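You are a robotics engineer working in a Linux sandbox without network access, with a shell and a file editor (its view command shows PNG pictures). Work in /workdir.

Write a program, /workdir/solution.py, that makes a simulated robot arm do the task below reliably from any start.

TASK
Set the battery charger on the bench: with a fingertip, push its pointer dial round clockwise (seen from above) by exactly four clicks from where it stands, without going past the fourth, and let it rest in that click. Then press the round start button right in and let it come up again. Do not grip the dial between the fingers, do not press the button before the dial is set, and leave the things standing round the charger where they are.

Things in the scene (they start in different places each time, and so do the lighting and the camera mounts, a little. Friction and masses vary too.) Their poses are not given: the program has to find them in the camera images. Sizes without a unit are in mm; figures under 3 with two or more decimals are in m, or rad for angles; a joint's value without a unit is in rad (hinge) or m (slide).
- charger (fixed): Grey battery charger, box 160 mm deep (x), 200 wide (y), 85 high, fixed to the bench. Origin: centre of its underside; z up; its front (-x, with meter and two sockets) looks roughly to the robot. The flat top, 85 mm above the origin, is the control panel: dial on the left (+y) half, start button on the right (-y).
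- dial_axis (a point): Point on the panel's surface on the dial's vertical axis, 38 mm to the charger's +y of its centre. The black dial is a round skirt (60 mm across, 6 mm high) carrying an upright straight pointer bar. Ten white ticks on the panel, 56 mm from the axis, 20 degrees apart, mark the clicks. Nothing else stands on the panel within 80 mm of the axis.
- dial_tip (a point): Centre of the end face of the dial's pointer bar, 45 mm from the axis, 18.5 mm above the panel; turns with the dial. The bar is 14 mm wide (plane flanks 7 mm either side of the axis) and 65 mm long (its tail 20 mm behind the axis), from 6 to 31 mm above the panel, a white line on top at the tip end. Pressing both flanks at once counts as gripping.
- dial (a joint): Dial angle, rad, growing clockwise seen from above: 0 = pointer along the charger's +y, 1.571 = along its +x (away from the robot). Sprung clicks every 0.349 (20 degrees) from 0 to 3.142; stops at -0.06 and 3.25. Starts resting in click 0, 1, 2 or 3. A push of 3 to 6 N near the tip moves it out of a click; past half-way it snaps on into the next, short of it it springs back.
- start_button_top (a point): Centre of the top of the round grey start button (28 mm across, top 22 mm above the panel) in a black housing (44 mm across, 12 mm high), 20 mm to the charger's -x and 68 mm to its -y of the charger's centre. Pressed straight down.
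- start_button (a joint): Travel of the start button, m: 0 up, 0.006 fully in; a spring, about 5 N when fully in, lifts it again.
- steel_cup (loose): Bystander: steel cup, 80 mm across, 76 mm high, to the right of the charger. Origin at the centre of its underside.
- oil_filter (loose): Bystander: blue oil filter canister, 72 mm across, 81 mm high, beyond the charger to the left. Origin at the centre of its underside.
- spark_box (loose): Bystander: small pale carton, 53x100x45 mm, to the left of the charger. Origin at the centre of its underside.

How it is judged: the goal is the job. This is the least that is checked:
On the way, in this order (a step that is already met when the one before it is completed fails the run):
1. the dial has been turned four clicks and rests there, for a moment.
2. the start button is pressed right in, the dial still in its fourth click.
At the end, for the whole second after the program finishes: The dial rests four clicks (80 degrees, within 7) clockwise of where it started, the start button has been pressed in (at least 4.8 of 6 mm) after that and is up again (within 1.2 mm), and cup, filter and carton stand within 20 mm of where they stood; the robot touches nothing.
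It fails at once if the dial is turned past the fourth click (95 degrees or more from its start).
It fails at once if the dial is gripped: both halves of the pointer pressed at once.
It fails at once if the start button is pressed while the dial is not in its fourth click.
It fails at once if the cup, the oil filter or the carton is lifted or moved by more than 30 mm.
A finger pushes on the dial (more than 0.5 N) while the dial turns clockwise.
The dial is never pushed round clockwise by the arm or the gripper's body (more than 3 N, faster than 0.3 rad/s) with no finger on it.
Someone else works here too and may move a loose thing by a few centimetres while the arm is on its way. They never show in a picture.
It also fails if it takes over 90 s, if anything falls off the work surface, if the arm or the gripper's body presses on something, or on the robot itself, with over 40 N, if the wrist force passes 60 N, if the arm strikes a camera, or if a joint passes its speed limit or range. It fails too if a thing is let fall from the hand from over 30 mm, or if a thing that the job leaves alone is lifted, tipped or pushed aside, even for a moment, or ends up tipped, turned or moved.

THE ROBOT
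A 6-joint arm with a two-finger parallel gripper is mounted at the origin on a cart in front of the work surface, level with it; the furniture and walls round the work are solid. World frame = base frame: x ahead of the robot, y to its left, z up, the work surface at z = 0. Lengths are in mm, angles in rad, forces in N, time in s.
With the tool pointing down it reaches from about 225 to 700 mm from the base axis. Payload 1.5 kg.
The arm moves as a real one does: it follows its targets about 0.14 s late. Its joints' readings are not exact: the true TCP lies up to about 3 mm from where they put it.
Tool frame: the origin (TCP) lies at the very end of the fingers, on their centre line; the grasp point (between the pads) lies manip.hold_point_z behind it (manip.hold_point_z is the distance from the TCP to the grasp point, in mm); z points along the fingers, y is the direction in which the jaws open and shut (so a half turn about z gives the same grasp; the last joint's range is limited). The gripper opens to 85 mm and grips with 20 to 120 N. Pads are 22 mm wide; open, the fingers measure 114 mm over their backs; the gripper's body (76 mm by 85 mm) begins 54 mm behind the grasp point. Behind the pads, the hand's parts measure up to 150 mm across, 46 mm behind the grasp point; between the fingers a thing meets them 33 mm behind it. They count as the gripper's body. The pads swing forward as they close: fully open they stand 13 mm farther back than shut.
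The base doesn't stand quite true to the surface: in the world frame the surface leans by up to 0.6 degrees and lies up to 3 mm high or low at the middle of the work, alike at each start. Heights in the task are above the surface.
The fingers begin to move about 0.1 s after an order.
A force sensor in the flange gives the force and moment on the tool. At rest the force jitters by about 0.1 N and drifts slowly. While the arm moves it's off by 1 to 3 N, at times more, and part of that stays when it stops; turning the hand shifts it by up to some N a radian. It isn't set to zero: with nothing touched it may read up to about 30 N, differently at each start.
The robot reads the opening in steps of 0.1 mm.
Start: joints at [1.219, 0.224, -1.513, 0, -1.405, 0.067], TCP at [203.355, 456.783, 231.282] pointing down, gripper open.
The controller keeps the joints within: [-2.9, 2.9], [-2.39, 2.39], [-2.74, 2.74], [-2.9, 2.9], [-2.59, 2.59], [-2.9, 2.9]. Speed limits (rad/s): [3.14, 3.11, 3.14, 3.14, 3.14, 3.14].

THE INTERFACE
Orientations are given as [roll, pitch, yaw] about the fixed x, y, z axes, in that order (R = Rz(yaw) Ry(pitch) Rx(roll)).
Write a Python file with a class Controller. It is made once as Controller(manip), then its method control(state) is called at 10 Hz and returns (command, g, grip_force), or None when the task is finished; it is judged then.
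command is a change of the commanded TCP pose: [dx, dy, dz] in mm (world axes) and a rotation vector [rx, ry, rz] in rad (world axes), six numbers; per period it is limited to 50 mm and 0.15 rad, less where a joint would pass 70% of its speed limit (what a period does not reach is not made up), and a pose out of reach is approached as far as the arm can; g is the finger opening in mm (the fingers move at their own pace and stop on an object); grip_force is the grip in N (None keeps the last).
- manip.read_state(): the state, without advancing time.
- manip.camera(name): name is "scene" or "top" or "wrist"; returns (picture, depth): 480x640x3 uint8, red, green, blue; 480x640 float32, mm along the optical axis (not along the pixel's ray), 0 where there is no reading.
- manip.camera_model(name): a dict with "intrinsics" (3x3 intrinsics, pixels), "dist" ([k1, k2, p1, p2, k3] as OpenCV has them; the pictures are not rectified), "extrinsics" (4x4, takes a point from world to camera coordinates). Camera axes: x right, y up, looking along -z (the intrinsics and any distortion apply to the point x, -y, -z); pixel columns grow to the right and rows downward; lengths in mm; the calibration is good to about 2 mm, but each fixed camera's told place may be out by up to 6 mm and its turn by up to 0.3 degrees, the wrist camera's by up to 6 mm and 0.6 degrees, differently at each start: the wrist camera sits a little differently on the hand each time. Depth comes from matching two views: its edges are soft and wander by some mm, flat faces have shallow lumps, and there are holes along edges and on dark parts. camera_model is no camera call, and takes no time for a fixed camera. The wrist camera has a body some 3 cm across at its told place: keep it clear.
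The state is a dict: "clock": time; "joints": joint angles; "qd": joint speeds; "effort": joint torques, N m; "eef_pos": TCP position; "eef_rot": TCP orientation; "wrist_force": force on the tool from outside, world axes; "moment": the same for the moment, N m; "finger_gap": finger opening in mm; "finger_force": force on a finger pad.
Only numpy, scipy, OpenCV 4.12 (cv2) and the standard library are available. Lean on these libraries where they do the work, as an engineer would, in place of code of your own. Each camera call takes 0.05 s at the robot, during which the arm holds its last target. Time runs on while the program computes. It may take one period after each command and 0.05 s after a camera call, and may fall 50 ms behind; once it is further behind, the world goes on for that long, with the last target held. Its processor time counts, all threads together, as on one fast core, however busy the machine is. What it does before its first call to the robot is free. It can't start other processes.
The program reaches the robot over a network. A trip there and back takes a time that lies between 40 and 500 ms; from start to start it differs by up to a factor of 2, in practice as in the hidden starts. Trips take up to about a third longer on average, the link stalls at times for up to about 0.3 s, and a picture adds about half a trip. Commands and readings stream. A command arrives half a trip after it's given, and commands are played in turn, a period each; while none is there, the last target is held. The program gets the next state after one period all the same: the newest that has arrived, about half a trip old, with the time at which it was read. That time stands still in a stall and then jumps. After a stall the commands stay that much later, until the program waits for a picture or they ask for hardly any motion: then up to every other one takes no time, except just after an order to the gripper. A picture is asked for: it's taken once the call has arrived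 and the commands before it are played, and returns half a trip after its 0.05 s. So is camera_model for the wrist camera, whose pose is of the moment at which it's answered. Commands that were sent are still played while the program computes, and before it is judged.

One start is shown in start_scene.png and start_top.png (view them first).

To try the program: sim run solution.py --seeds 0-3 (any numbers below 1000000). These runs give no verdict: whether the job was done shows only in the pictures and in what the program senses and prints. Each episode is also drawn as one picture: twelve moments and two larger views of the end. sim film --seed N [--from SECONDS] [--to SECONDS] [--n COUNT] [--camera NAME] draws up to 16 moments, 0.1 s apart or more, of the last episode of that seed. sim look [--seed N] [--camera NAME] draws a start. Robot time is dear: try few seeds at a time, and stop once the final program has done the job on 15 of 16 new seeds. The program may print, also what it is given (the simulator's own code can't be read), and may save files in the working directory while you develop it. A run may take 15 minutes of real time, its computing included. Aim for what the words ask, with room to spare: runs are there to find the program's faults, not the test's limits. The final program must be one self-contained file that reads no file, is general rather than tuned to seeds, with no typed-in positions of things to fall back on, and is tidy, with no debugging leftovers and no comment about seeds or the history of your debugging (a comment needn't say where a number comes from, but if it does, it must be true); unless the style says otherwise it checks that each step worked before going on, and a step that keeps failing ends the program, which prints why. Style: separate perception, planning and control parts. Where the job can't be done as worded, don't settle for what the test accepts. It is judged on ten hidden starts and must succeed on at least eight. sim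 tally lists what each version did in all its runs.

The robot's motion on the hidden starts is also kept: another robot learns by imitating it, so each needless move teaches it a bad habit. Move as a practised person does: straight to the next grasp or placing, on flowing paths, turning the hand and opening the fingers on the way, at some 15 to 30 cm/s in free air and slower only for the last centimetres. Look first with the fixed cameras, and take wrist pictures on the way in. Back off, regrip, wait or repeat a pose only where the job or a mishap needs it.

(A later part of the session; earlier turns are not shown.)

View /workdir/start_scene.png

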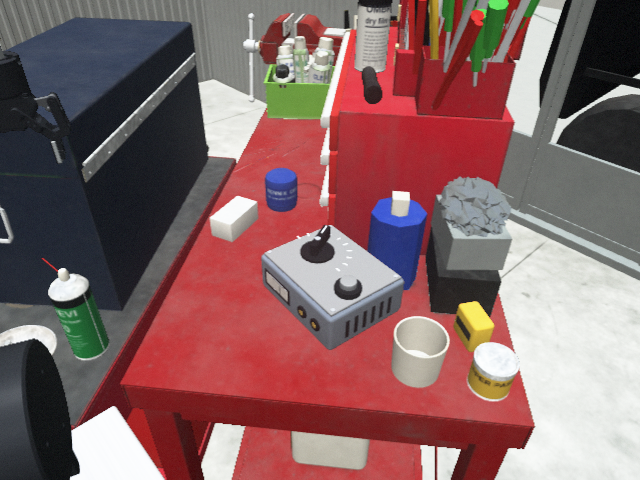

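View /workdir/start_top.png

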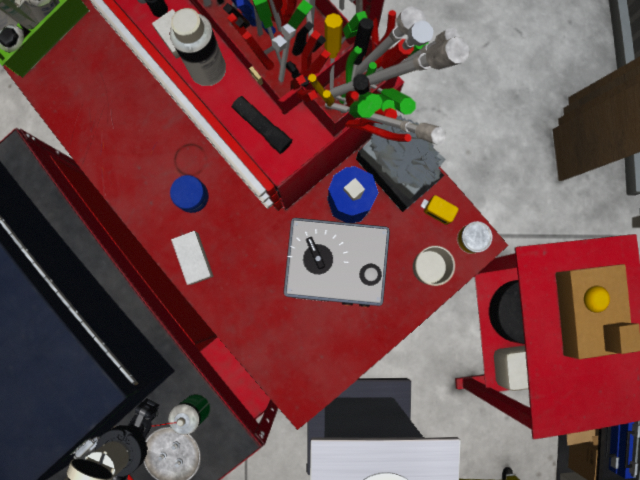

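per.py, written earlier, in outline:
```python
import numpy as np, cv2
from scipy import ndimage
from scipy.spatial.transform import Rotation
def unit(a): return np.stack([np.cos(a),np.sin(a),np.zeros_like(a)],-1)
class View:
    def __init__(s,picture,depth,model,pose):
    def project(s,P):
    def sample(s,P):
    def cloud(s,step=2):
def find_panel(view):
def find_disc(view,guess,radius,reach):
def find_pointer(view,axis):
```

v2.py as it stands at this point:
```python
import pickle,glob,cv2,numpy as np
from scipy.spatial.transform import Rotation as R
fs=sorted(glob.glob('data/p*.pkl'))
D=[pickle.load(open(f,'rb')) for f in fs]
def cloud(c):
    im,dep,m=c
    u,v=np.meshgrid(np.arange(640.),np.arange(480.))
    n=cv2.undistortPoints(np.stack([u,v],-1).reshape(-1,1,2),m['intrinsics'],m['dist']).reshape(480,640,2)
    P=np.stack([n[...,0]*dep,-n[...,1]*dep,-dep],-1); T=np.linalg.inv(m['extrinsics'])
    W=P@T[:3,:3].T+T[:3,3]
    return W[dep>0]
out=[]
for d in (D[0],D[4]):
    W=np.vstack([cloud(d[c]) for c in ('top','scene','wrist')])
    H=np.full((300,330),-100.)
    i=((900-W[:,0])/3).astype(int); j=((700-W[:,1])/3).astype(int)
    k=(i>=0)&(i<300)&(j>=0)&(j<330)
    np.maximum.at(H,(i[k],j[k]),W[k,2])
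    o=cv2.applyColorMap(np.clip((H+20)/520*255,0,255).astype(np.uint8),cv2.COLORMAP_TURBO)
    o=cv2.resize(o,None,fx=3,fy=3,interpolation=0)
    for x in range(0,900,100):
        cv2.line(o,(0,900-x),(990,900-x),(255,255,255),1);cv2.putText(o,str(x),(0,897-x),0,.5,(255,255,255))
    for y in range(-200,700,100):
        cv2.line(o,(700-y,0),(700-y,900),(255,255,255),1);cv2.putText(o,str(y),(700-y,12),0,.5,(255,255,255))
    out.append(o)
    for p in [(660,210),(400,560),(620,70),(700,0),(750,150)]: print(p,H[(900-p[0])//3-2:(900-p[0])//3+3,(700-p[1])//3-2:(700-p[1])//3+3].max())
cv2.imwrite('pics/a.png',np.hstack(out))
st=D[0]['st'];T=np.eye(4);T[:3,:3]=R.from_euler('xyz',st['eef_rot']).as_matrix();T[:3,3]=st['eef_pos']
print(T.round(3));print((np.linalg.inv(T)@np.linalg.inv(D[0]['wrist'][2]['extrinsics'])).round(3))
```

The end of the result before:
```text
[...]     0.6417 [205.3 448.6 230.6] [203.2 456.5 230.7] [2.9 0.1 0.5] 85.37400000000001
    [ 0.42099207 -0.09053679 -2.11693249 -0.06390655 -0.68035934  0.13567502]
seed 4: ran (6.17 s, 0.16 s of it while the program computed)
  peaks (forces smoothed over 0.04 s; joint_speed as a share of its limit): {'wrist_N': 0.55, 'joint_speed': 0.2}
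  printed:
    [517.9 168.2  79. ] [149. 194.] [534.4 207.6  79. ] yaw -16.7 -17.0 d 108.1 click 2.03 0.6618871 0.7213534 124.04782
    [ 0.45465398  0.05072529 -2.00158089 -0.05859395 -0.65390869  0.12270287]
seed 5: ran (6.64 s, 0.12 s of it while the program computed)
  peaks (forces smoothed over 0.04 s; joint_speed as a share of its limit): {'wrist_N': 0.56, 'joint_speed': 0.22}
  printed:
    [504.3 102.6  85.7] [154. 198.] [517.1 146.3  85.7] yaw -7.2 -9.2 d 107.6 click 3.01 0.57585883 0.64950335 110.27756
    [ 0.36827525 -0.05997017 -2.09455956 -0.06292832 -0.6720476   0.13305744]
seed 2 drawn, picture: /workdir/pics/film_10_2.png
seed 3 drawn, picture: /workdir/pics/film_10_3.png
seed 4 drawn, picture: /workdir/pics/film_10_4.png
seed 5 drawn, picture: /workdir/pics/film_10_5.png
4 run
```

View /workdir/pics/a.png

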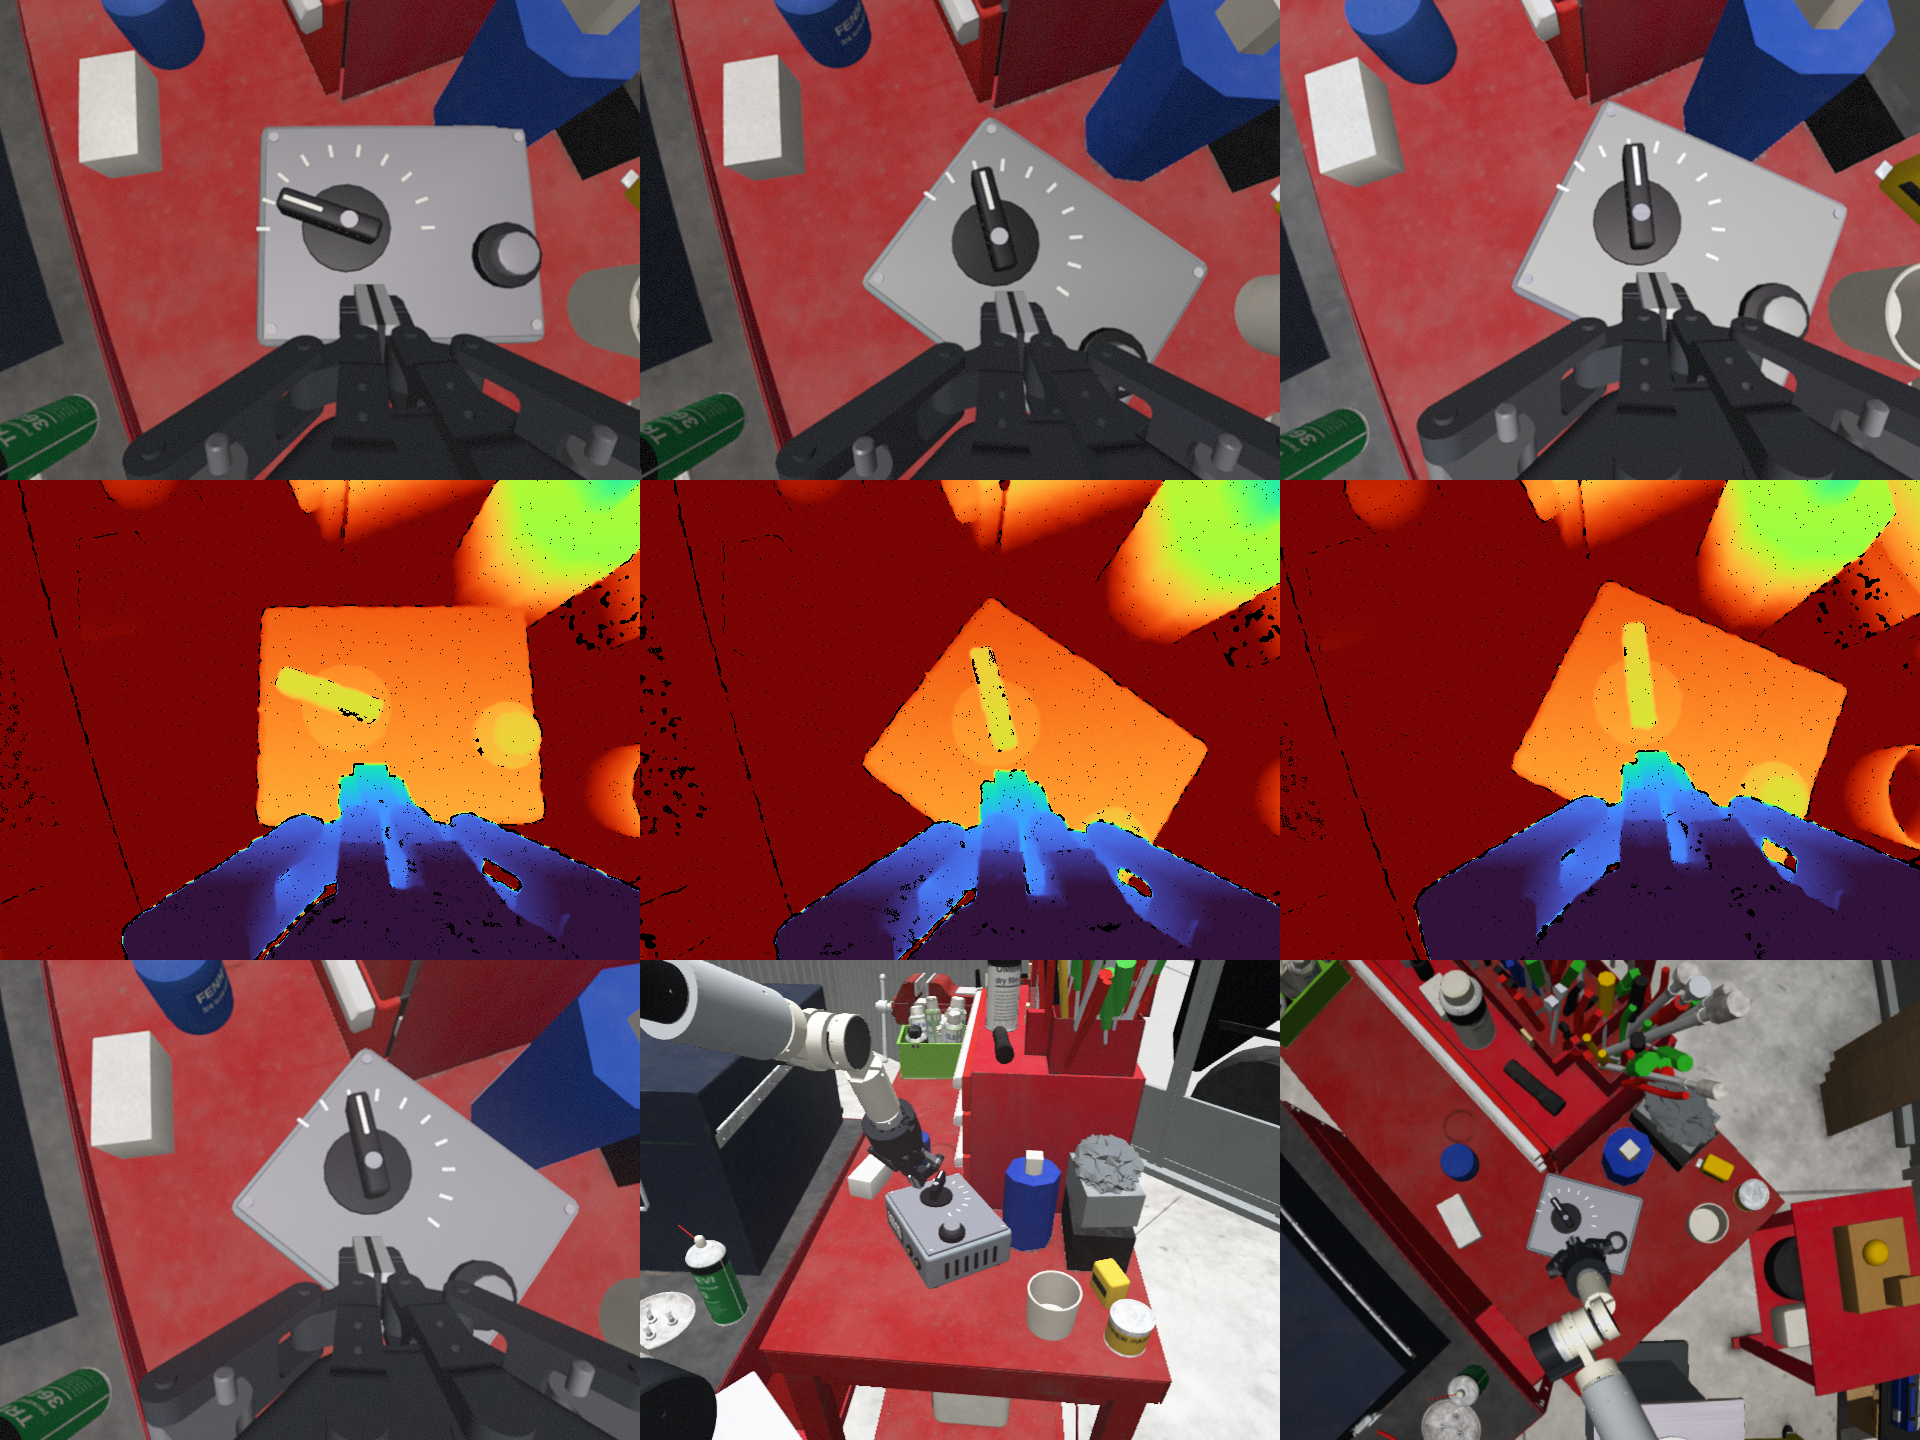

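```bash
cd /workdir; cat > v3.py <<'E'
from per import *
import pickle,glob
D=[pickle.load(open(f,'rb')) for f in sorted(glob.glob('data/l*.pkl'))]
rows=[];r2=[];r3=[]
for d in D:
    st=d['st'];T=np.eye(4);T[:3,:3]=Rotation.from_euler('xyz',st['eef_rot']).as_matrix();T[:3,3]=st['eef_pos']
    c=d['wrist'];Tc=np.linalg.inv(c[2]['extrinsics']);X=np.linalg.inv(T)@Tc
    P=View(*c,X).cloud(1).reshape(-1,3);col=c[0].reshape(-1,3)[:,::-1]
    k=np.isfinite(P[:,0]);P=P[k];col=col[k]
    im=np.full((480,480,3),255,np.uint8);im2=np.full((480,480,3),255,np.uint8)
    k=(abs(P[:,1])<39)&(P[:,2]>-65)&(P[:,2]<14)&(abs(P[:,0])<39)
    for p,cc in zip(P[k],col[k]):
        cv2.circle(im,(int(240+p[1]*6),int(90-p[2]*6)),1,[int(x) for x in cv2.applyColorMap(np.uint8([[np.clip(p[0]*8+60,0,255)]]),cv2.COLORMAP_TURBO)[0,0]],-1)
        if abs(p[1])<12: cv2.circle(im2,(int(240+p[0]*6),int(90-p[2]*6)),1,(0,0,0),-1)
    for i in (im,im2):
        for g in range(30,480,60): cv2.line(i,(0,g),(480,g),(200,200,200));cv2.line(i,(g+30,0),(g+30,480),(200,200,200))
        cv2.circle(i,(240,90),4,(0,0,255))
    rows.append(im);r2.append(im2);r3.append(cv2.resize(c[0][255:375,310:430,::-1],None,fx=4,fy=4,interpolation=cv2.INTER_CUBIC))
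    V=View(*c,Tc);W=V.cloud()
    t=d['top'];ax,bt,yaw,p=top(View(*t,np.linalg.inv(t[2]['extrinsics'])))
    r=np.linalg.norm(W[...,:2]-ax[:2],axis=-1);k=(r>40)&(r<70)&(abs(W[...,2]-85)<12)
    Q=W[k];co=np.linalg.lstsq(np.c_[Q[:,:2]-ax[:2],np.ones(len(Q))],Q[:,2],rcond=None)[0];print('plane',co,Q[:,2].std())
    a2,s=find_disc(V,np.r_[ax[:2],co[2]+3],30,20);a2[2]-=3;p2=find_pointer(V,a2);print(a2,s,np.degrees([p,p2[0]]),p2[1])
    c=d['w0'];V=View(*c,Tc);print('w0',find_disc(V,np.r_[ax[:2],co[2]+3],30,20),np.linalg.inv(c[2]['extrinsics'])[:3,3]-Tc[:3,3])
cv2.imwrite('pics/a.png',np.vstack([np.hstack(r) for r in (rows,r2,r3)]))
E
python3 v3.py
```

View /workdir/pics/a.png

```text
[510.2 128.5  88. ] [164. 202.] [500.2 169.2  88. ] yaw 20.0 19.0 d 107.6 click 0.97 0.528193 0.61536264 147.95749
plane [-7.70067210e-03 -5.61524373e-03  8.72434469e+01] 1.4035775722339432
[498.7283022  173.6714026   87.24344692] 0.6019128 [89.5 89. ] 151.28326
w0 (array([506.2283022 , 171.6714026 ,  90.24344692]), np.float32(0.62288445)) [-0.35817708  0.14245152  0.16250777]
[484.4 135.7  87.2] [157. 196.] [501.8 177.3  87.2] yaw -18.2 -16.3 d 108.2 click 2.04 0.6466897 0.7146815 138.28725
plane [-8.65851170e-03 -1.19768622e-02  8.26933240e+01] 1.3864522860782234
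[493.28881468 172.76095427  82.69332395] 0.7904039 [33.  33.5] 164.92159
w0 (array([500.28881468, 170.76095427,  85.69332395]), np.float32(0.77974284)) [-0.57192371  0.08584272  0.08706698]
[504.3 102.6  85.7] [154. 198.] [517.1 146.3  85.7] yaw -7.2 -9.2 d 107.6 click 3.01 0.57585883 0.64950335 110.27756
plane [-7.35009438e-03 -7.78834475e-03  8.47677473e+01] 1.422182549911248
[521.56653236 144.84365199  84.76774728] 0.62816846 [20.5 21. ] 180.62646
w0 (array([529.56653236, 142.34365199,  87.76774728]), np.float32(0.6399051)) [-0.46300742  0.18059393  0.16925587]
[517.9 168.2  79. ] [149. 194.] [534.4 207.6  79. ] yaw -16.7 -17.0 d 108.1 click 2.03 0.6618871 0.7213534 124.04782
plane [-8.61973267e-03 -8.65045870e-03  8.21810123e+01] 1.4018305298358869
[540.36517641 204.11420473  82.18101227] 0.60603106 [32.5 34. ] 169.18863
w0 (array([547.86517641, 203.11420473,  85.18101227]), np.float32(0.5913575)) [-0.64366172  0.05539199  0.12316789]
```

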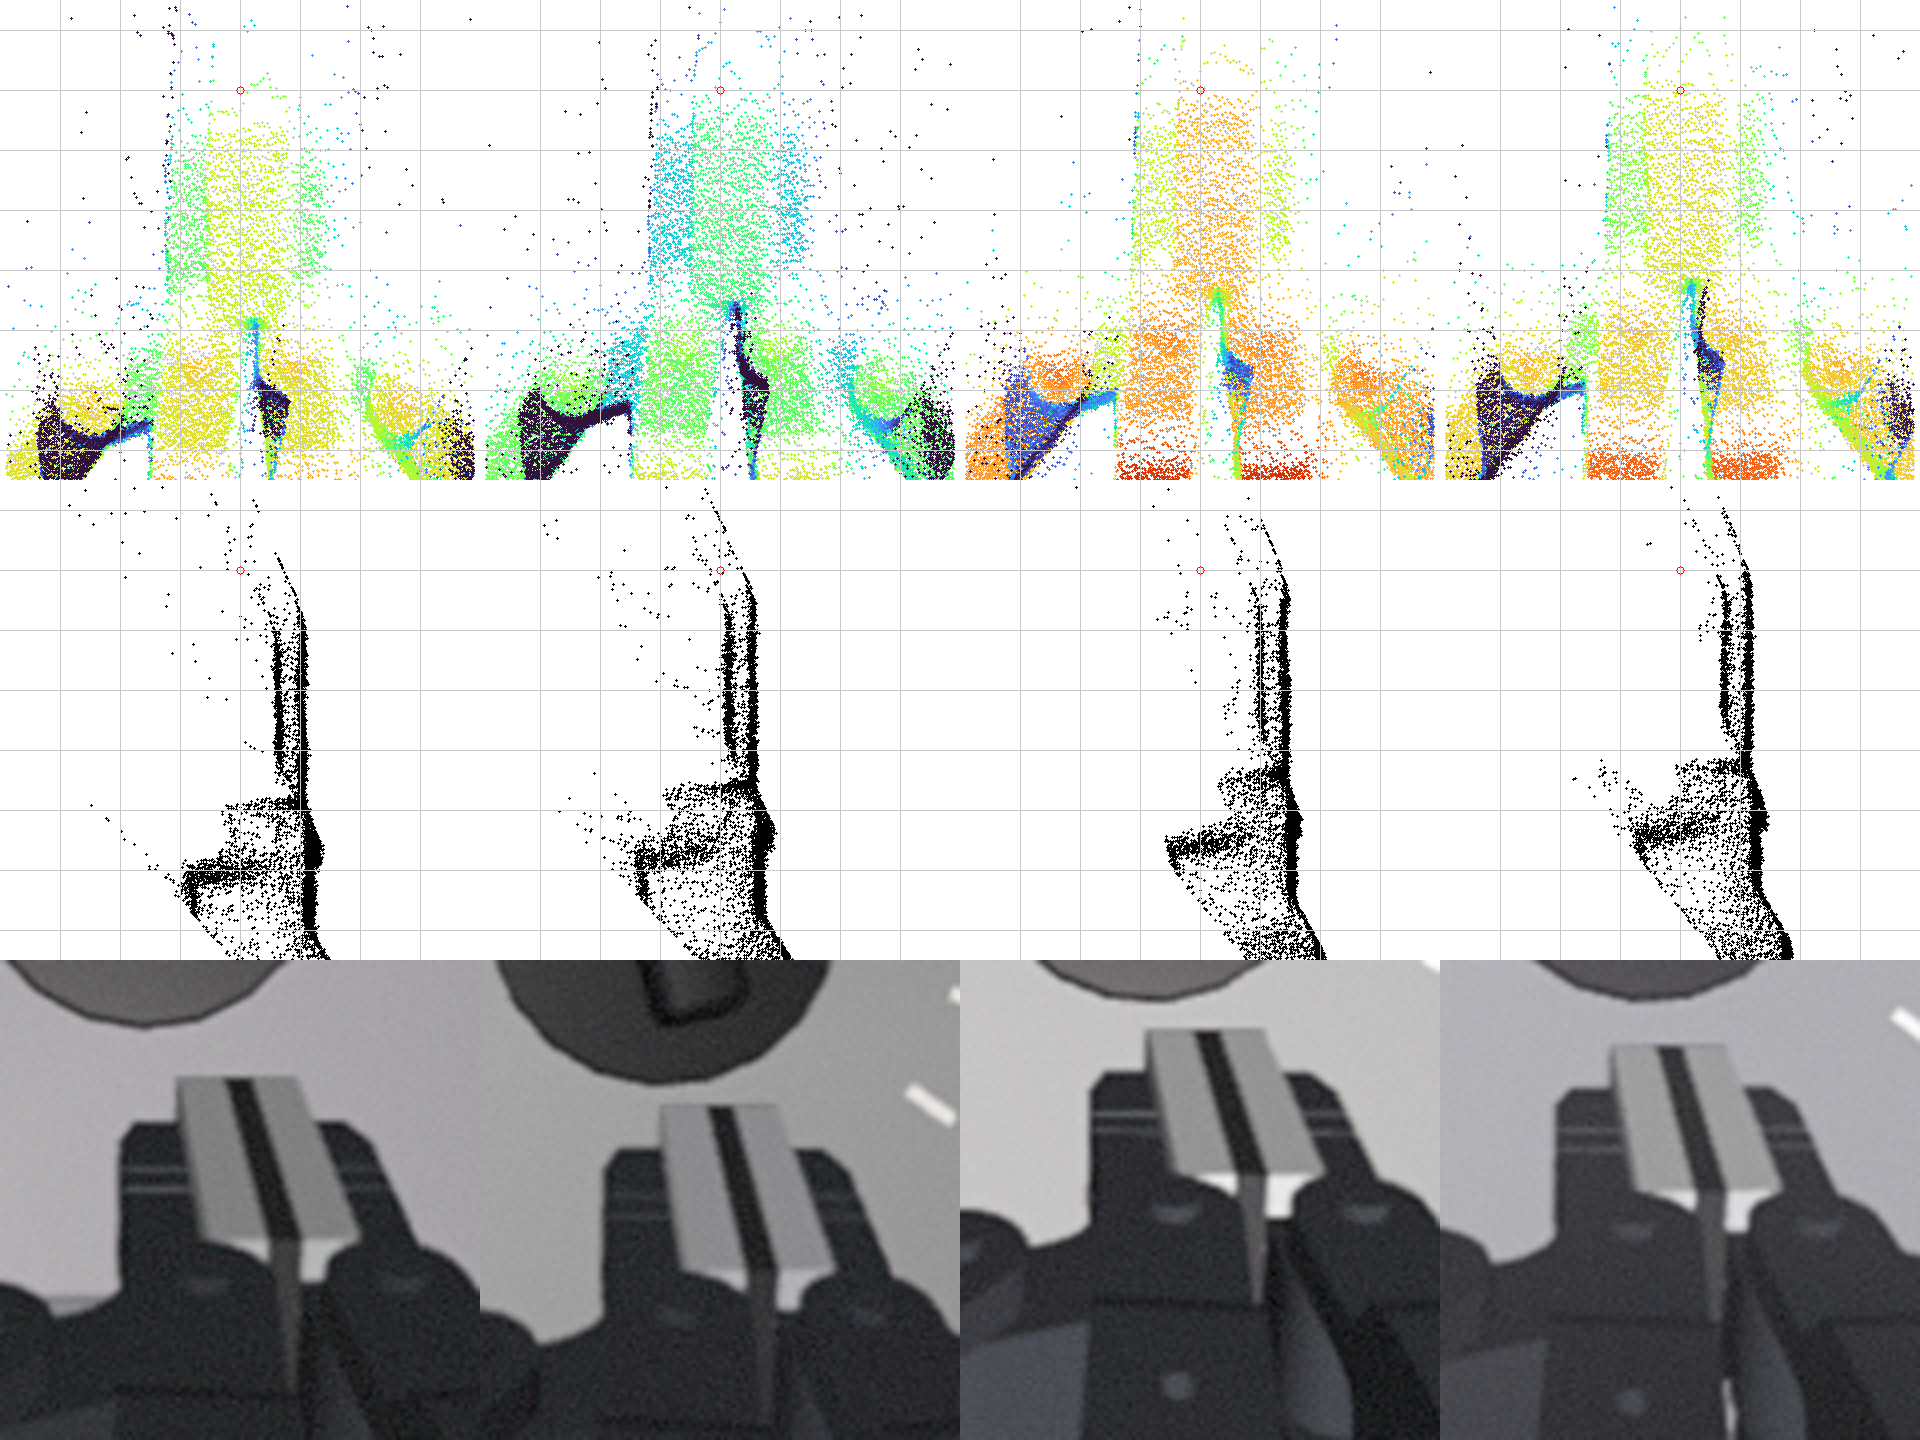

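```bash
cd /workdir; cat > solution.py <<'E'
"""Turn the charger's dial four clicks clockwise with a fingertip, then press start.

The top camera finds the charger. One wrist picture on the way in measures the dial
relative to the shut fingertip, which then pushes the pointer along an arc. A second
one, above the button, confirms the click before the button is pressed by feel.
Lengths are in mm, angles in rad, forces in N, times in s.
"""
from dataclasses import dataclass, replace

import cv2
import numpy as np
from scipy import ndimage
from scipy.interpolate import BPoly
from scipy.spatial.transform import Rotation

UP = np.array([0.0, 0.0, 1.0])
PERIOD = 0.1

# The charger, in its own frame; heights other than the panel's are above the panel.
PANEL_SIZE = (160.0, 200.0)
PANEL_HEIGHT = 85.0
DIAL_OFFSET = np.array([0.0, 38.0, 0.0])
BUTTON_OFFSET = np.array([-20.0, -68.0, 0.0])
SKIRT_RADIUS, SKIRT_HEIGHT = 30.0, 6.0
HOUSING_RADIUS, HOUSING_HEIGHT = 22.0, 12.0
BAR_HALF_WIDTH, BAR_TOP = 7.0, 31.0
BUTTON_HEIGHT, BUTTON_TRAVEL = 22.0, 6.0
CLICK = np.radians(20.0)
CLICKS_TO_TURN = 4

# The shut hand, in the tool frame.
PAD_HALF_WIDTH, PAD_LENGTH = 11.0, 37.5
FINGERTIP_BOXES = ((PAD_HALF_WIDTH, 7.0, 0.0),   # half x, half y, z of the end: the pads
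                   (7.0, 13.5, -1.0))            # and the fingers' backs
HAND_SPHERES = np.array([                        # x, y, z, radius
    [0, 0, -15, 18], [0, 0, -50, 35], [0, 42, -75, 28], [0, -42, -75, 28],
    [0, 0, -100, 48], [0, 0, -150, 48], [0, 0, -200, 48], [0, 0, -250, 48]], float)
CAMERA_RADIUS = 22.0


class TaskError(Exception):
    """A step failed and cannot be recovered."""


def direction(angle):
    """Horizontal unit vector(s) at a world bearing."""
    return np.stack([np.cos(angle), np.sin(angle), np.zeros_like(angle)], axis=-1)


def wrap(angle):
    return (angle + np.pi) % (2 * np.pi) - np.pi


def tool_pose(state):
    pose = np.eye(4)
    pose[:3, :3] = Rotation.from_euler("xyz", state["eef_rot"]).as_matrix()
    pose[:3, 3] = state["eef_pos"]
    return pose


# --------------------------------------------------------------------------- perception

@dataclass(frozen=True)
class Charger:
    axis: np.ndarray    # where the dial's axis meets the panel
    yaw: float
    clicks: float       # the dial's reading, in clicks

    def bearing(self, clicks):
        """World bearing of the pointer at a dial reading."""
        return self.yaw + np.pi / 2 - clicks * CLICK

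    @property
    def button_foot(self):
        return self.axis + Rotation.from_euler("z", self.yaw).apply(BUTTON_OFFSET - DIAL_OFFSET)


class View:
    """A picture with its depth, seen from `pose` (camera to reference frame)."""

    def __init__(self, frames, model, pose):
        picture, self.depth = frames
        self.grey = cv2.cvtColor(picture, cv2.COLOR_RGB2GRAY).astype(np.float32)
        self.intrinsics = np.asarray(model["intrinsics"], float)
        self.dist = np.asarray(model["dist"], float)
        self.pose = pose

    def brightness(self, points):
        """Log brightness where the picture shows a 2-D array of points."""
        local = (points.reshape(-1, 3) - self.pose[:3, 3]) @ self.pose[:3, :3] * [1, -1, -1]
        pixels = cv2.projectPoints(local, np.zeros(3), np.zeros(3), self.intrinsics, self.dist)[0]
        pixels = pixels.reshape(*points.shape[:2], 2).astype(np.float32)
        grey = cv2.remap(self.grey, pixels, None, cv2.INTER_LINEAR, borderMode=cv2.BORDER_REPLICATE)
        return np.log(grey + 20)

    def cloud(self, step=3):
        """Grid of the points seen, NaN at holes and at the soft edges of depth steps."""
        window = np.ones((5, 5), np.uint8)
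        nearest = cv2.erode(np.where(self.depth > 0, self.depth, np.inf), window)
        smooth = (self.depth > 0) & (cv2.dilate(self.depth, window) - nearest < 30)
        depth = np.where(smooth, self.depth, np.nan)[::step, ::step]
        rows, cols = np.indices(depth.shape, np.float32) * step
        rays = cv2.undistortPoints(np.dstack([cols, rows]).reshape(-1, 1, 2), self.intrinsics, self.dist)
        rays = rays.reshape(*depth.shape, 2)
        local = np.dstack([rays[..., 0] * depth, -rays[..., 1] * depth, -depth])
        return local @ self.pose[:3, :3].T + self.pose[:3, 3]


def find_panel(cloud):
    """Centre and rough yaw of the patch at the panel's height that has the panel's size."""
    mask = (np.abs(cloud[..., 2] - PANEL_HEIGHT - 8) < 24).astype(np.uint8)
    mask = cv2.morphologyEx(mask, cv2.MORPH_CLOSE, np.ones((2, 2), np.uint8))
    mask = cv2.morphologyEx(mask, cv2.MORPH_OPEN, np.ones((5, 5), np.uint8))
    count, labels = cv2.connectedComponents(mask)
    best, best_misfit = None, 70.0
    for label in range(1, count):
        points = cloud[(labels == label) & np.isfinite(cloud[..., 2])]
        if len(points) < 100:
            continue
        centre, size, degrees = cv2.minAreaRect(points[:, :2].astype(np.float32))
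        misfit = np.abs(np.sort(size) - PANEL_SIZE).sum()
        if misfit < best_misfit:
            yaw = np.radians(degrees + (90 if size[0] > size[1] else 0))
            if direction(yaw)[:2] @ centre < 0:     # the front looks to the robot
                yaw -= np.pi
            best, best_misfit = (np.array([*centre, np.median(points[:, 2])]), yaw), misfit
    if best is None:
        raise TaskError("the charger is not in the top picture")
    return best


def find_dark_disc(view, guess, radius, height):
    """Foot of a dark cylinder that stands on the panel near `guess`."""
    step, reach = 1.0, 22
    half = int(radius / step) + 4
    x, y = (np.indices((2 * (half + reach) + 1,) * 2) - half - reach) * step
    patch = view.brightness(guess + np.dstack([x, y, np.full_like(x, height / 2)]))
    outside = np.hypot(*(np.indices((2 * half + 1,) * 2) - half) * step) - radius
    rim = outside * np.exp(-0.5 * (outside / 1.5) ** 2)
    rim /= np.where(rim > 0, rim[rim > 0].sum(), -rim[rim < 0].sum())
    score = cv2.matchTemplate(patch, rim.astype(np.float32), cv2.TM_CCORR)
    score = cv2.resize(score, None, fx=5, fy=5, interpolation=cv2.INTER_LANCZOS4)
    if score.max() < 0.2:
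        raise TaskError("a round part of the panel is not where it should be in the picture")
    shift = (np.array(np.unravel_index(score.argmax(), score.shape)) - 2) / 5 - reach
    return guess + [*shift * step, 0.0]


def read_dial(view, axis, yaw):
    """The dial's reading in clicks, from the white line on the black pointer."""
    charger = Charger(axis, yaw, 0.0)
    readings = np.arange(-1.0, 10.0, 0.025)
    bearings = charger.bearing(readings)[:, None]
    line = axis + BAR_TOP * UP + direction(bearings) * np.arange(22.0, 42.0, 2.0)[:, None]
    across = 4.5 * direction(bearings + np.pi / 2)
    middle, left, right = (view.brightness(line + k * across).mean(axis=1) for k in (0, 1, -1))
    score = ndimage.gaussian_filter1d(middle - np.maximum(left, right), 2)
    if score.max() < 0.3:
        raise TaskError("the pointer's white line is not in the picture")
    peak = np.clip(score - 0.6 * score.max(), 0, None)
    return replace(charger, clicks=float(np.average(readings, weights=peak)))


def level_near(cloud, centre, inner, outer):
    """Height at `centre` of the flat ring round it that lies near its height."""
    offsets = cloud.reshape(-1, 3) - centre
    radii = np.hypot(offsets[:, 0], offsets[:, 1])
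    offsets = offsets[(radii >= inner) & (radii < outer) & (np.abs(offsets[:, 2]) < 14)]
    if len(offsets) < 8:
        raise TaskError("no depth on the charger")
    return centre[2] + np.median(offsets[:, 2])


def locate_charger(view, cloud):
    """The charger as a fixed camera sees it."""
    centre, rough_yaw = find_panel(cloud)
    turn = Rotation.from_euler("z", rough_yaw)
    axis = find_dark_disc(view, centre + turn.apply(DIAL_OFFSET), SKIRT_RADIUS, SKIRT_HEIGHT)
    button = find_dark_disc(view, centre + turn.apply(BUTTON_OFFSET), HOUSING_RADIUS, HOUSING_HEIGHT)
    seen, known = button - axis, BUTTON_OFFSET - DIAL_OFFSET
    if abs(np.linalg.norm(seen) - np.linalg.norm(known)) > 4:
        raise TaskError("dial and button are not the right distance apart in the picture")
    return read_dial(view, axis, wrap(np.arctan2(seen[1], seen[0]) - np.arctan2(known[1], known[0])))


def refine_charger(view, cloud, charger):
    """The dial's axis and reading as the wrist camera sees them."""
    guess = np.append(charger.axis[:2], level_near(cloud, charger.axis, 42, 60))
    axis = find_dark_disc(view, guess, SKIRT_RADIUS, SKIRT_HEIGHT)
    return read_dial(view, axis, charger.yaw)


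def mount_error(view):
    """How far the shut fingertip appears from where it is; `view` is in the tool frame.

    Depth gives the plane of the pads' near sides. In that plane the dark seam between
    the pads runs along y = 0 and ends at z = 0.
    """
    points = view.cloud(step=2).reshape(-1, 3)
    near = np.abs(points - [PAD_HALF_WIDTH, 0, -PAD_LENGTH / 2]) < [14, 14, 9]
    points = points[near.all(axis=1)]
    if len(points) < 30:
        raise TaskError("no depth on the fingertip")
    face = np.percentile(points[:, 0], 70)
    step = 0.25
    ys, zs = np.arange(-16, 16, step), np.arange(-26, 18, step)
    y, z = np.meshgrid(ys, zs, indexing="ij")
    patch = ndimage.gaussian_filter1d(view.brightness(np.dstack([np.full_like(y, face), y, z])), 2, axis=0)
    side = int(3.5 / step)
    ridge = np.minimum(np.roll(patch, side, axis=0), np.roll(patch, -side, axis=0)) - patch
    across = ndimage.gaussian_filter1d(ridge[:, zs < -10].mean(axis=1), 3)
    row = side + across[side:-side].argmax()
    contrast = np.median(ridge[row, zs < -10])
    faded = (ndimage.gaussian_filter1d(ridge[row], 2) < contrast / 2) & (zs > -12)
    error = np.array([face - PAD_HALF_WIDTH, ys[row], zs[faded.argmax()]])
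    if contrast < 0.15 or not faded.any() or np.abs(error).max() > 11:
        raise TaskError("the fingertip is not where it should be in the wrist picture")
    return error


def button_height(cloud, foot):
    """Height of the button's top above the panel round it."""
    top = level_near(cloud, foot + BUTTON_HEIGHT * UP, 0, 10)
    return top - level_near(cloud, foot, 26, 40)


def tall_obstacles(cloud, pose, spheres):
    """Tops of the things that rise above the charger, on a 10 mm grid, the robot left out."""
    points = cloud.reshape(-1, 3)
    points = points[(points[:, 2] > PANEL_HEIGHT + 50) & (np.hypot(points[:, 0], points[:, 1]) < 800)]
    centres = spheres[:, :3] @ pose[:3, :3].T + pose[:3, 3]
    on_hand = (np.linalg.norm(points[:, None] - centres, axis=2) < spheres[:, 3] + 25).any(axis=1)
    hand = pose[:2, 3]
    along = np.clip(points[:, :2] @ hand / (hand @ hand), 0, 1)
    off_arm = np.linalg.norm(points[:, :2] - along[:, None] * hand, axis=1)
    on_arm = (off_arm < 65) | ((off_arm < 130) & (points[:, 2] > pose[2, 3] + 110))
    points = points[~on_hand & ~on_arm]
    points = points[np.argsort(-points[:, 2])]
    return points[np.unique((points[:, :2] // 10) @ [1000, 1], return_index=True)[1]]


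# ----------------------------------------------------------------------------- planning

LEAN = np.radians(28.0)     # keeps the hand and its camera behind the fingertip
PUSH_RADIUS = 37.0          # of the fingertip, along the pointer
PUSH_HEIGHT = 16.5          # of the TCP above the panel
ENTRY_GAP = 9.0             # between finger and pointer on the way down
STOP_SHORT = 0.1            # clicks left for the dial's spring to finish
FREE_SPEED, NEAR_SPEED, PUSH_SPEED = 280.0, 160.0, 40.0
ACCELERATION = 450.0


def bezier(*controls):
    return BPoly(np.array(controls)[:, None, :], [0, 1])(np.linspace(0, 1, 80))


def schedule(*legs):
    """One position per period along (points, speed limit) legs, from rest to rest."""
    points = np.vstack([leg for leg, _ in legs])
    limits = np.concatenate([np.broadcast_to(limit, len(leg)) for leg, limit in legs]).astype(float)
    distinct = np.append(True, np.linalg.norm(np.diff(points, axis=0), axis=1) > 1e-6)
    points, limits = points[distinct], limits[distinct]
    steps = np.linalg.norm(np.diff(points, axis=0), axis=1)
    along = np.append(0, np.cumsum(steps))
    limits[[0, -1]] = 0
    speeds = np.sqrt((limits ** 2 + 2 * ACCELERATION * np.abs(along[:, None] - along)).min(axis=1))
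    times = np.append(0, np.cumsum(2 * steps / (speeds[:-1] + speeds[1:])))
    ticks = np.linspace(0, times[-1], int(np.ceil(times[-1] / PERIOD)) + 1)[1:]
    return np.column_stack([np.interp(ticks, times, column) for column in points.T])


def blend(start, end, count):
    """`count` orientations that ease from `start` to `end`."""
    share = np.linspace(0, 1, count + 1)[1:, None]
    return Rotation.from_rotvec(share ** 2 * (3 - 2 * share) * (end * start.inv()).as_rotvec()) * start


class Planner:
    """Fingertip paths for a hand that keeps one orientation, leaning back to the base."""

    def __init__(self, charger, obstacles, spheres):
        self.obstacles, self.spheres = obstacles, spheres
        heading = np.arctan2(charger.axis[1], charger.axis[0])
        self.ahead, self.left = direction(heading), direction(heading + np.pi / 2)
        self.rotation = Rotation.from_euler("xyz", [np.pi, -LEAN, heading])
        self.fingertip = self.rotation.apply([
            (sx * half_x, sy * half_y, z) for half_x, half_y, end in FINGERTIP_BOXES
            for sx in (-1, 1) for sy in (-1, 1) for z in np.arange(end, -PAD_LENGTH, -0.25)])

    def clearance(self, positions, rotations):
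        """At each pose, the hand's distance from the obstacles, taken as upright columns."""
        centres = positions[:, None] + self.spheres[:, :3] @ np.swapaxes(rotations.as_matrix(), -1, -2)
        offsets = centres[:, :, None].astype(np.float32) - self.obstacles.astype(np.float32)
        offsets[..., 2] = np.maximum(offsets[..., 2], 0)
        distances = np.sqrt(np.einsum("...i,...i", offsets, offsets).min(axis=2, initial=1e6))
        return (distances - self.spheres[:, 3]).min(axis=1)

    def approach(self, start, start_rotation, charger):
        """To where the wrist camera sees the dial, bowed towards the base as far as room needs."""
        goal = charger.axis + 62 * UP - 48 * self.ahead + 15 * self.left
        best_cost = np.inf
        for bow in (0, 40, 80, 120, 160):
            middle = (start + goal) / 2
            middle[:2] *= 1 - bow / np.linalg.norm(middle[:2])
            middle[2] = max(start[2], goal[2])
            positions = schedule((bezier(start, middle, goal), FREE_SPEED))
            rotations = blend(start_rotation, self.rotation, len(positions))
            room = self.clearance(positions[::2], rotations[::2])
            cost = bow + np.sum(np.clip(45 - room, 0, None) ** 2)
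            if cost < best_cost:
                best_cost, best = cost, (positions, rotations, room.min())
        if best[2] < 0:
            raise TaskError("no free path to the charger")
        return best[:2]

    def beside_pointer(self, charger, clicks, gap=0.0):
        """TCP position with the finger `gap` from the flank that turns the dial clockwise."""
        bearing = charger.bearing(clicks)
        push = direction(bearing - np.pi / 2)
        reach = (self.fingertip[self.fingertip[:, 2] <= BAR_TOP - PUSH_HEIGHT] @ push).max()
        return (charger.axis + PUSH_HEIGHT * UP + PUSH_RADIUS * direction(bearing)
                - (BAR_HALF_WIDTH + reach + gap) * push)

    def turn(self, start, charger, target):
        """Down beside the pointer and round with it to the target click."""
        entry = self.beside_pointer(charger, charger.clicks, ENTRY_GAP)
        above = np.append(entry[:2], max(start[2], charger.axis[2] + 62))
        descent = bezier(start, above, above, entry)
        slowing = np.interp(descent[:, 2] - entry[2], [10, 35], [PUSH_SPEED, NEAR_SPEED])
        arc = np.array([self.beside_pointer(charger, clicks)
                        for clicks in np.linspace(charger.clicks, target - STOP_SHORT, 60)])
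        if self.clearance(arc[::10], self.rotation).min() < 0:
            raise TaskError("no room for the hand round the dial")
        easing = np.interp(np.linalg.norm(arc - arc[-1], axis=1), [0, 8], [PUSH_SPEED / 3, PUSH_SPEED])
        return schedule((descent, slowing), (np.linspace(entry, arc[0], 10), PUSH_SPEED), (arc, easing))

    def on_button(self, foot, height):
        """TCP position with the finger's lowest edge `height` above the middle of the button's top."""
        lowest = self.rotation.apply([-PAD_HALF_WIDTH, 0, 0])
        return foot + (BUTTON_HEIGHT + height) * UP - lowest

    def over_button(self, foot):
        """Where the wrist camera sees both the dial and the button's top."""
        return self.on_button(foot, 36) - 25 * self.ahead

    def leave_dial(self, start, charger, clicks):
        """Up off the pointer and over it to the button."""
        goal = self.over_button(charger.button_foot)
        above = np.append(start[:2], goal[2] + 5) + 6 * direction(charger.bearing(clicks) + np.pi / 2)
        return schedule((bezier(start, above, above, goal), NEAR_SPEED))

    def reach_button(self, start, foot, height):
        goal = self.on_button(foot, height)
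        path = bezier(start, goal + 18 * UP, goal)
        return schedule((path, np.interp(path[:, 2] - goal[2], [0, 20], [20, NEAR_SPEED])))

    def leave_button(self, start, foot):
        path = bezier(start, start + 30 * UP, self.over_button(foot))
        return schedule((path, np.interp(path[:, 2] - start[2], [7, 20], [PUSH_SPEED, NEAR_SPEED])))


# ------------------------------------------------------------------------------ control

GRIP_FORCE = 40.0
ATTEMPTS = 3
CLICK_TOLERANCE = 0.3       # clicks
BLOCKED_FORCE = 22.0        # well above what the dial takes
BOTTOMED_FORCE = 10.0       # twice the button's spring


class Controller:
    def __init__(self, manip):
        self.manip = manip
        self.state = None
        self.position = self.rotation = None    # the commanded pose
        self.wrist_model = self.mount = None    # mount: wrist camera to tool frame
        self.planner = None
        self.script = self.run()

    def control(self, state):
        self.state = state
        try:
            return next(self.script, None)
        except TaskError as error:
            print(f"Stopped: {error}.")
            return None

    # Each step is a generator that yields one command per period.

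    def run(self):
        charger = self.survey()
        target = round(charger.clicks) + CLICKS_TO_TURN
        yield from self.follow(*self.planner.approach(self.position, self.rotation, charger))
        charger, _ = yield from self.look(charger, calibrate=True)
        if abs(charger.clicks + CLICKS_TO_TURN - target) > CLICK_TOLERANCE:
            raise TaskError("the top and wrist cameras disagree about the dial")
        charger, cloud = yield from self.set_dial(charger, target)
        yield from self.press_button(charger, cloud, target)
        print(f"Dial turned from click {target - CLICKS_TO_TURN} to {target}, start button pressed.")

    def survey(self):
        """Find the charger and the obstacles with the top camera."""
        self.wrist_model = self.manip.camera_model("wrist")
        model = self.manip.camera_model("top")
        view = View(self.manip.camera("top"), model, np.linalg.inv(model["extrinsics"]))
        pose = tool_pose(self.manip.read_state())
        self.position, self.rotation = pose[:3, 3], Rotation.from_matrix(pose[:3, :3])
        self.mount = np.linalg.inv(self.wrist_model["extrinsics"] @ pose)
        cloud = view.cloud()
        charger = locate_charger(view, cloud)
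        spheres = np.vstack([HAND_SPHERES, [*self.mount[:3, 3], CAMERA_RADIUS]])
        self.planner = Planner(charger, tall_obstacles(cloud, pose, spheres), spheres)
        return charger

    def look(self, charger, calibrate=False):
        """Let the arm catch up, then measure the charger with the wrist camera."""
        yield from self.hold(3)
        frames = self.manip.camera("wrist")
        pose = tool_pose(self.manip.read_state())
        if calibrate:
            self.mount[:3, 3] -= mount_error(View(frames, self.wrist_model, self.mount))
        view = View(frames, self.wrist_model, pose @ self.mount)
        cloud = view.cloud()
        return refine_charger(view, cloud, charger), cloud

    def set_dial(self, charger, target):
        for _ in range(ATTEMPTS):
            path = self.planner.turn(self.position, charger, target)
            if (yield from self.follow(path, force_limit=BLOCKED_FORCE)):
                yield from self.hold(2)
            yield from self.follow(self.planner.leave_dial(self.position, charger, target))
            charger, cloud = yield from self.look(charger)
            if abs(charger.clicks - target) < CLICK_TOLERANCE:
                return charger, cloud
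            if charger.clicks > target:
                raise TaskError("the dial went past the fourth click")
        raise TaskError("the dial does not reach the fourth click")

    def press_button(self, charger, cloud, target):
        foot = charger.button_foot
        foot[2] = level_near(cloud, foot, 26, 40)
        free = self.force()
        yield from self.follow(self.planner.reach_button(self.position, foot, 0.0))
        for depth in np.arange(0.3, 9, 0.3):
            yield self.command(self.planner.on_button(foot, -depth))
            if self.force()[2] - free[2] > BOTTOMED_FORCE:
                break
        yield from self.hold(6)
        yield from self.follow(self.planner.leave_button(self.position, foot))
        charger, cloud = yield from self.look(charger)
        print(button_height(cloud, foot))

    def follow(self, positions, rotations=None, force_limit=np.inf):
        """Play a path; False if it is given up because the hand meets too much force."""
        free = self.force()
        for index, position in enumerate(positions):
            if np.linalg.norm(self.force() - free) > force_limit:
                return False
            yield self.command(position, None if rotations is None else rotations[index])
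        return True

    def hold(self, periods):
        for _ in range(periods):
            yield self.command(self.position)

    def command(self, position, rotation=None):
        rotation = self.rotation if rotation is None else rotation
        change = np.append(position - self.position, (rotation * self.rotation.inv()).as_rotvec())
        self.position, self.rotation = position, rotation
        return change, 0.0, GRIP_FORCE

    def force(self):
        return np.array(self.state["wrist_force"], float)
E
cat > off.py <<'E'
from solution import *
import pickle,glob,time
np.set_printoptions(precision=2,suppress=True,linewidth=200)
for f in sorted(glob.glob('data/p*.pkl')):
    d=pickle.load(open(f,'rb'));c=d['top'];t=time.process_time()
    v=View(c[:2],c[2],np.linalg.inv(c[2]['extrinsics']));cl=v.cloud();ch=locate_charger(v,cl);t1=time.process_time()
    pose=tool_pose(d['st']);M=np.linalg.inv(d['wrist'][2]['extrinsics']@pose);sp=np.vstack([HAND_SPHERES,[*M[:3,3],22]])
    pl=Planner(ch,tall_obstacles(cl,pose,sp),sp);P,R=pl.approach(pose[:3,3],Rotation.from_matrix(pose[:3,:3]),ch)
    print(ch,len(pl.obstacles),t1-t,time.process_time()-t1);print(pl.clearance(P,R).round(),P[len(P)//2])
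    T=pl.turn(P[-1],ch,round(ch.clicks)+4);L=pl.leave_dial(T[-1],ch,round(ch.clicks)+4);print(len(T),len(L),pl.clearance(np.vstack([T,L]),pl.rotation).min())
for f in sorted(glob.glob('data/l*.pkl')):
    d=pickle.load(open(f,'rb'));c=d['top'];v=View(c[:2],c[2],np.linalg.inv(c[2]['extrinsics']));ch=locate_charger(v,v.cloud())
    pose=tool_pose(d['st']);c=d['wrist'];M=np.linalg.inv(c[2]['extrinsics']@pose);t=time.process_time()
    e=mount_error(View(c[:2],c[2],M));M[:3,3]-=e;v=View(c[:2],c[2],pose@M);c2=refine_charger(v,v.cloud(),ch)
    print(e,mount_error(View(d['w0'][:2],c[2],M)),ch,c2,time.process_time()-t)
E
python3 off.py
```

```text
Charger(axis=array([485.76, 267.  ,  87.8 ]), yaw=np.float64(0.3137206779708759), clicks=1.0123350865498) 927 0.05837812200000014 0.021584908999999985
[ 35.  38.  42.  50.  62.  76.  90. 103. 116. 129. 143. 156. 170. 182. 191. 197. 190. 187. 185.] [307.42 315.55 205.38]
28 16 100.85482788085938
Charger(axis=array([507.49, 254.41,  87.58]), yaw=np.float64(-0.10278411273405208), clicks=2.0187085960193376) 950 0.03814313199999986 0.020705370000000167
[ 40.  42.  44.  43.  45.  53.  64.  72.  86. 102. 121. 141. 161. 179. 183. 177. 172. 168. 166.] [344.27 340.09 205.82]
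30 16 69.60203552246094
Charger(axis=array([500.17, 169.42,  88.4 ]), yaw=np.float64(0.3314994377129512), clicks=0.9877836740904115) 993 0.035207873000000056 0.021686026999999886
[ 30.  34.  40.  46.  56.  70.  87. 103. 120. 136. 153. 171. 189. 208. 226. 218. 202. 189. 181. 176. 173.] [307.75 273.34 207.28]
28 15 93.96622467041016
Charger(axis=array([502.07, 177.18,  87.64]), yaw=np.float64(-0.2883147597890021), clicks=1.9954995646787421) 950 0.03497226100000006 0.020795550999999968
[ 37.  39.  41.  45.  54.  68.  85.  97. 112. 129. 147. 166. 184. 203. 222. 214. 199. 187. 180. 176. 173.] [324.08 289.9  206.75]
31 16 69.52234649658203
Charger(axis=array([534.65, 207.5 ,  79.36]), yaw=np.float64(-0.2989223057067627), clicks=2.005769428405516) 891 0.03504895400000008 0.02030815499999994
[ 39.  40.  39.  40.  43.  52.  66.  74.  88. 105. 125. 146. 168. 190. 183. 171. 160. 151. 145. 142. 139.] [357.25 318.3  203.91]
31 16 41.13376998901367
Charger(axis=array([517.  , 146.16,  86.09]), yaw=np.float64(-0.161941827014207), clicks=3.0067126581560797) 973 0.03475043700000002 0.022421129999999678
[ 38.  39.  41.  47.  57.  70.  86. 100. 115. 132. 150. 170. 190. 210. 225. 207. 191. 174. 161. 152. 147. 144.] [339.79 266.25 203.55]
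31 15 45.226409912109375
[-0.75  1.25 -5.75] [ 0.14  0.   -0.25] Charger(axis=array([500.17, 169.42,  88.4 ]), yaw=np.float64(0.3314994377129512), clicks=0.9877836740904115) Charger(axis=array([501.17, 176.02,  82.47]), yaw=np.float64(0.3314994377129512), clicks=0.9980989826567892) 0.08587349400000033
[-5.65  1.75 -2.5 ] [ 0.06  0.   -0.25] Charger(axis=array([502.07, 177.18,  87.64]), yaw=np.float64(-0.2883147597890021), clicks=1.9954995646787421) Charger(axis=array([498.87, 176.38,  82.98]), yaw=np.float64(-0.2883147597890021), clicks=1.967586303398402) 0.063299314
[ 3.07  2.5  -1.25] [ 0.07 -0.25  0.  ] Charger(axis=array([517.  , 146.16,  86.09]), yaw=np.float64(-0.161941827014207), clicks=3.0067126581560797) Charger(axis=array([519.  , 146.76,  82.36]), yaw=np.float64(-0.161941827014207), clicks=2.9845957242177805) 0.062443352999999924
[0.43 0.75 0.5 ] [-0.09  0.    0.25] Charger(axis=array([534.65, 207.5 ,  79.36]), yaw=np.float64(-0.2989223057067627), clicks=2.005769428405516) Charger(axis=array([539.25, 204.5 ,  82.47]), yaw=np.float64(-0.2989223057067627), clicks=1.945028543570525) 0.0595780760000002
```

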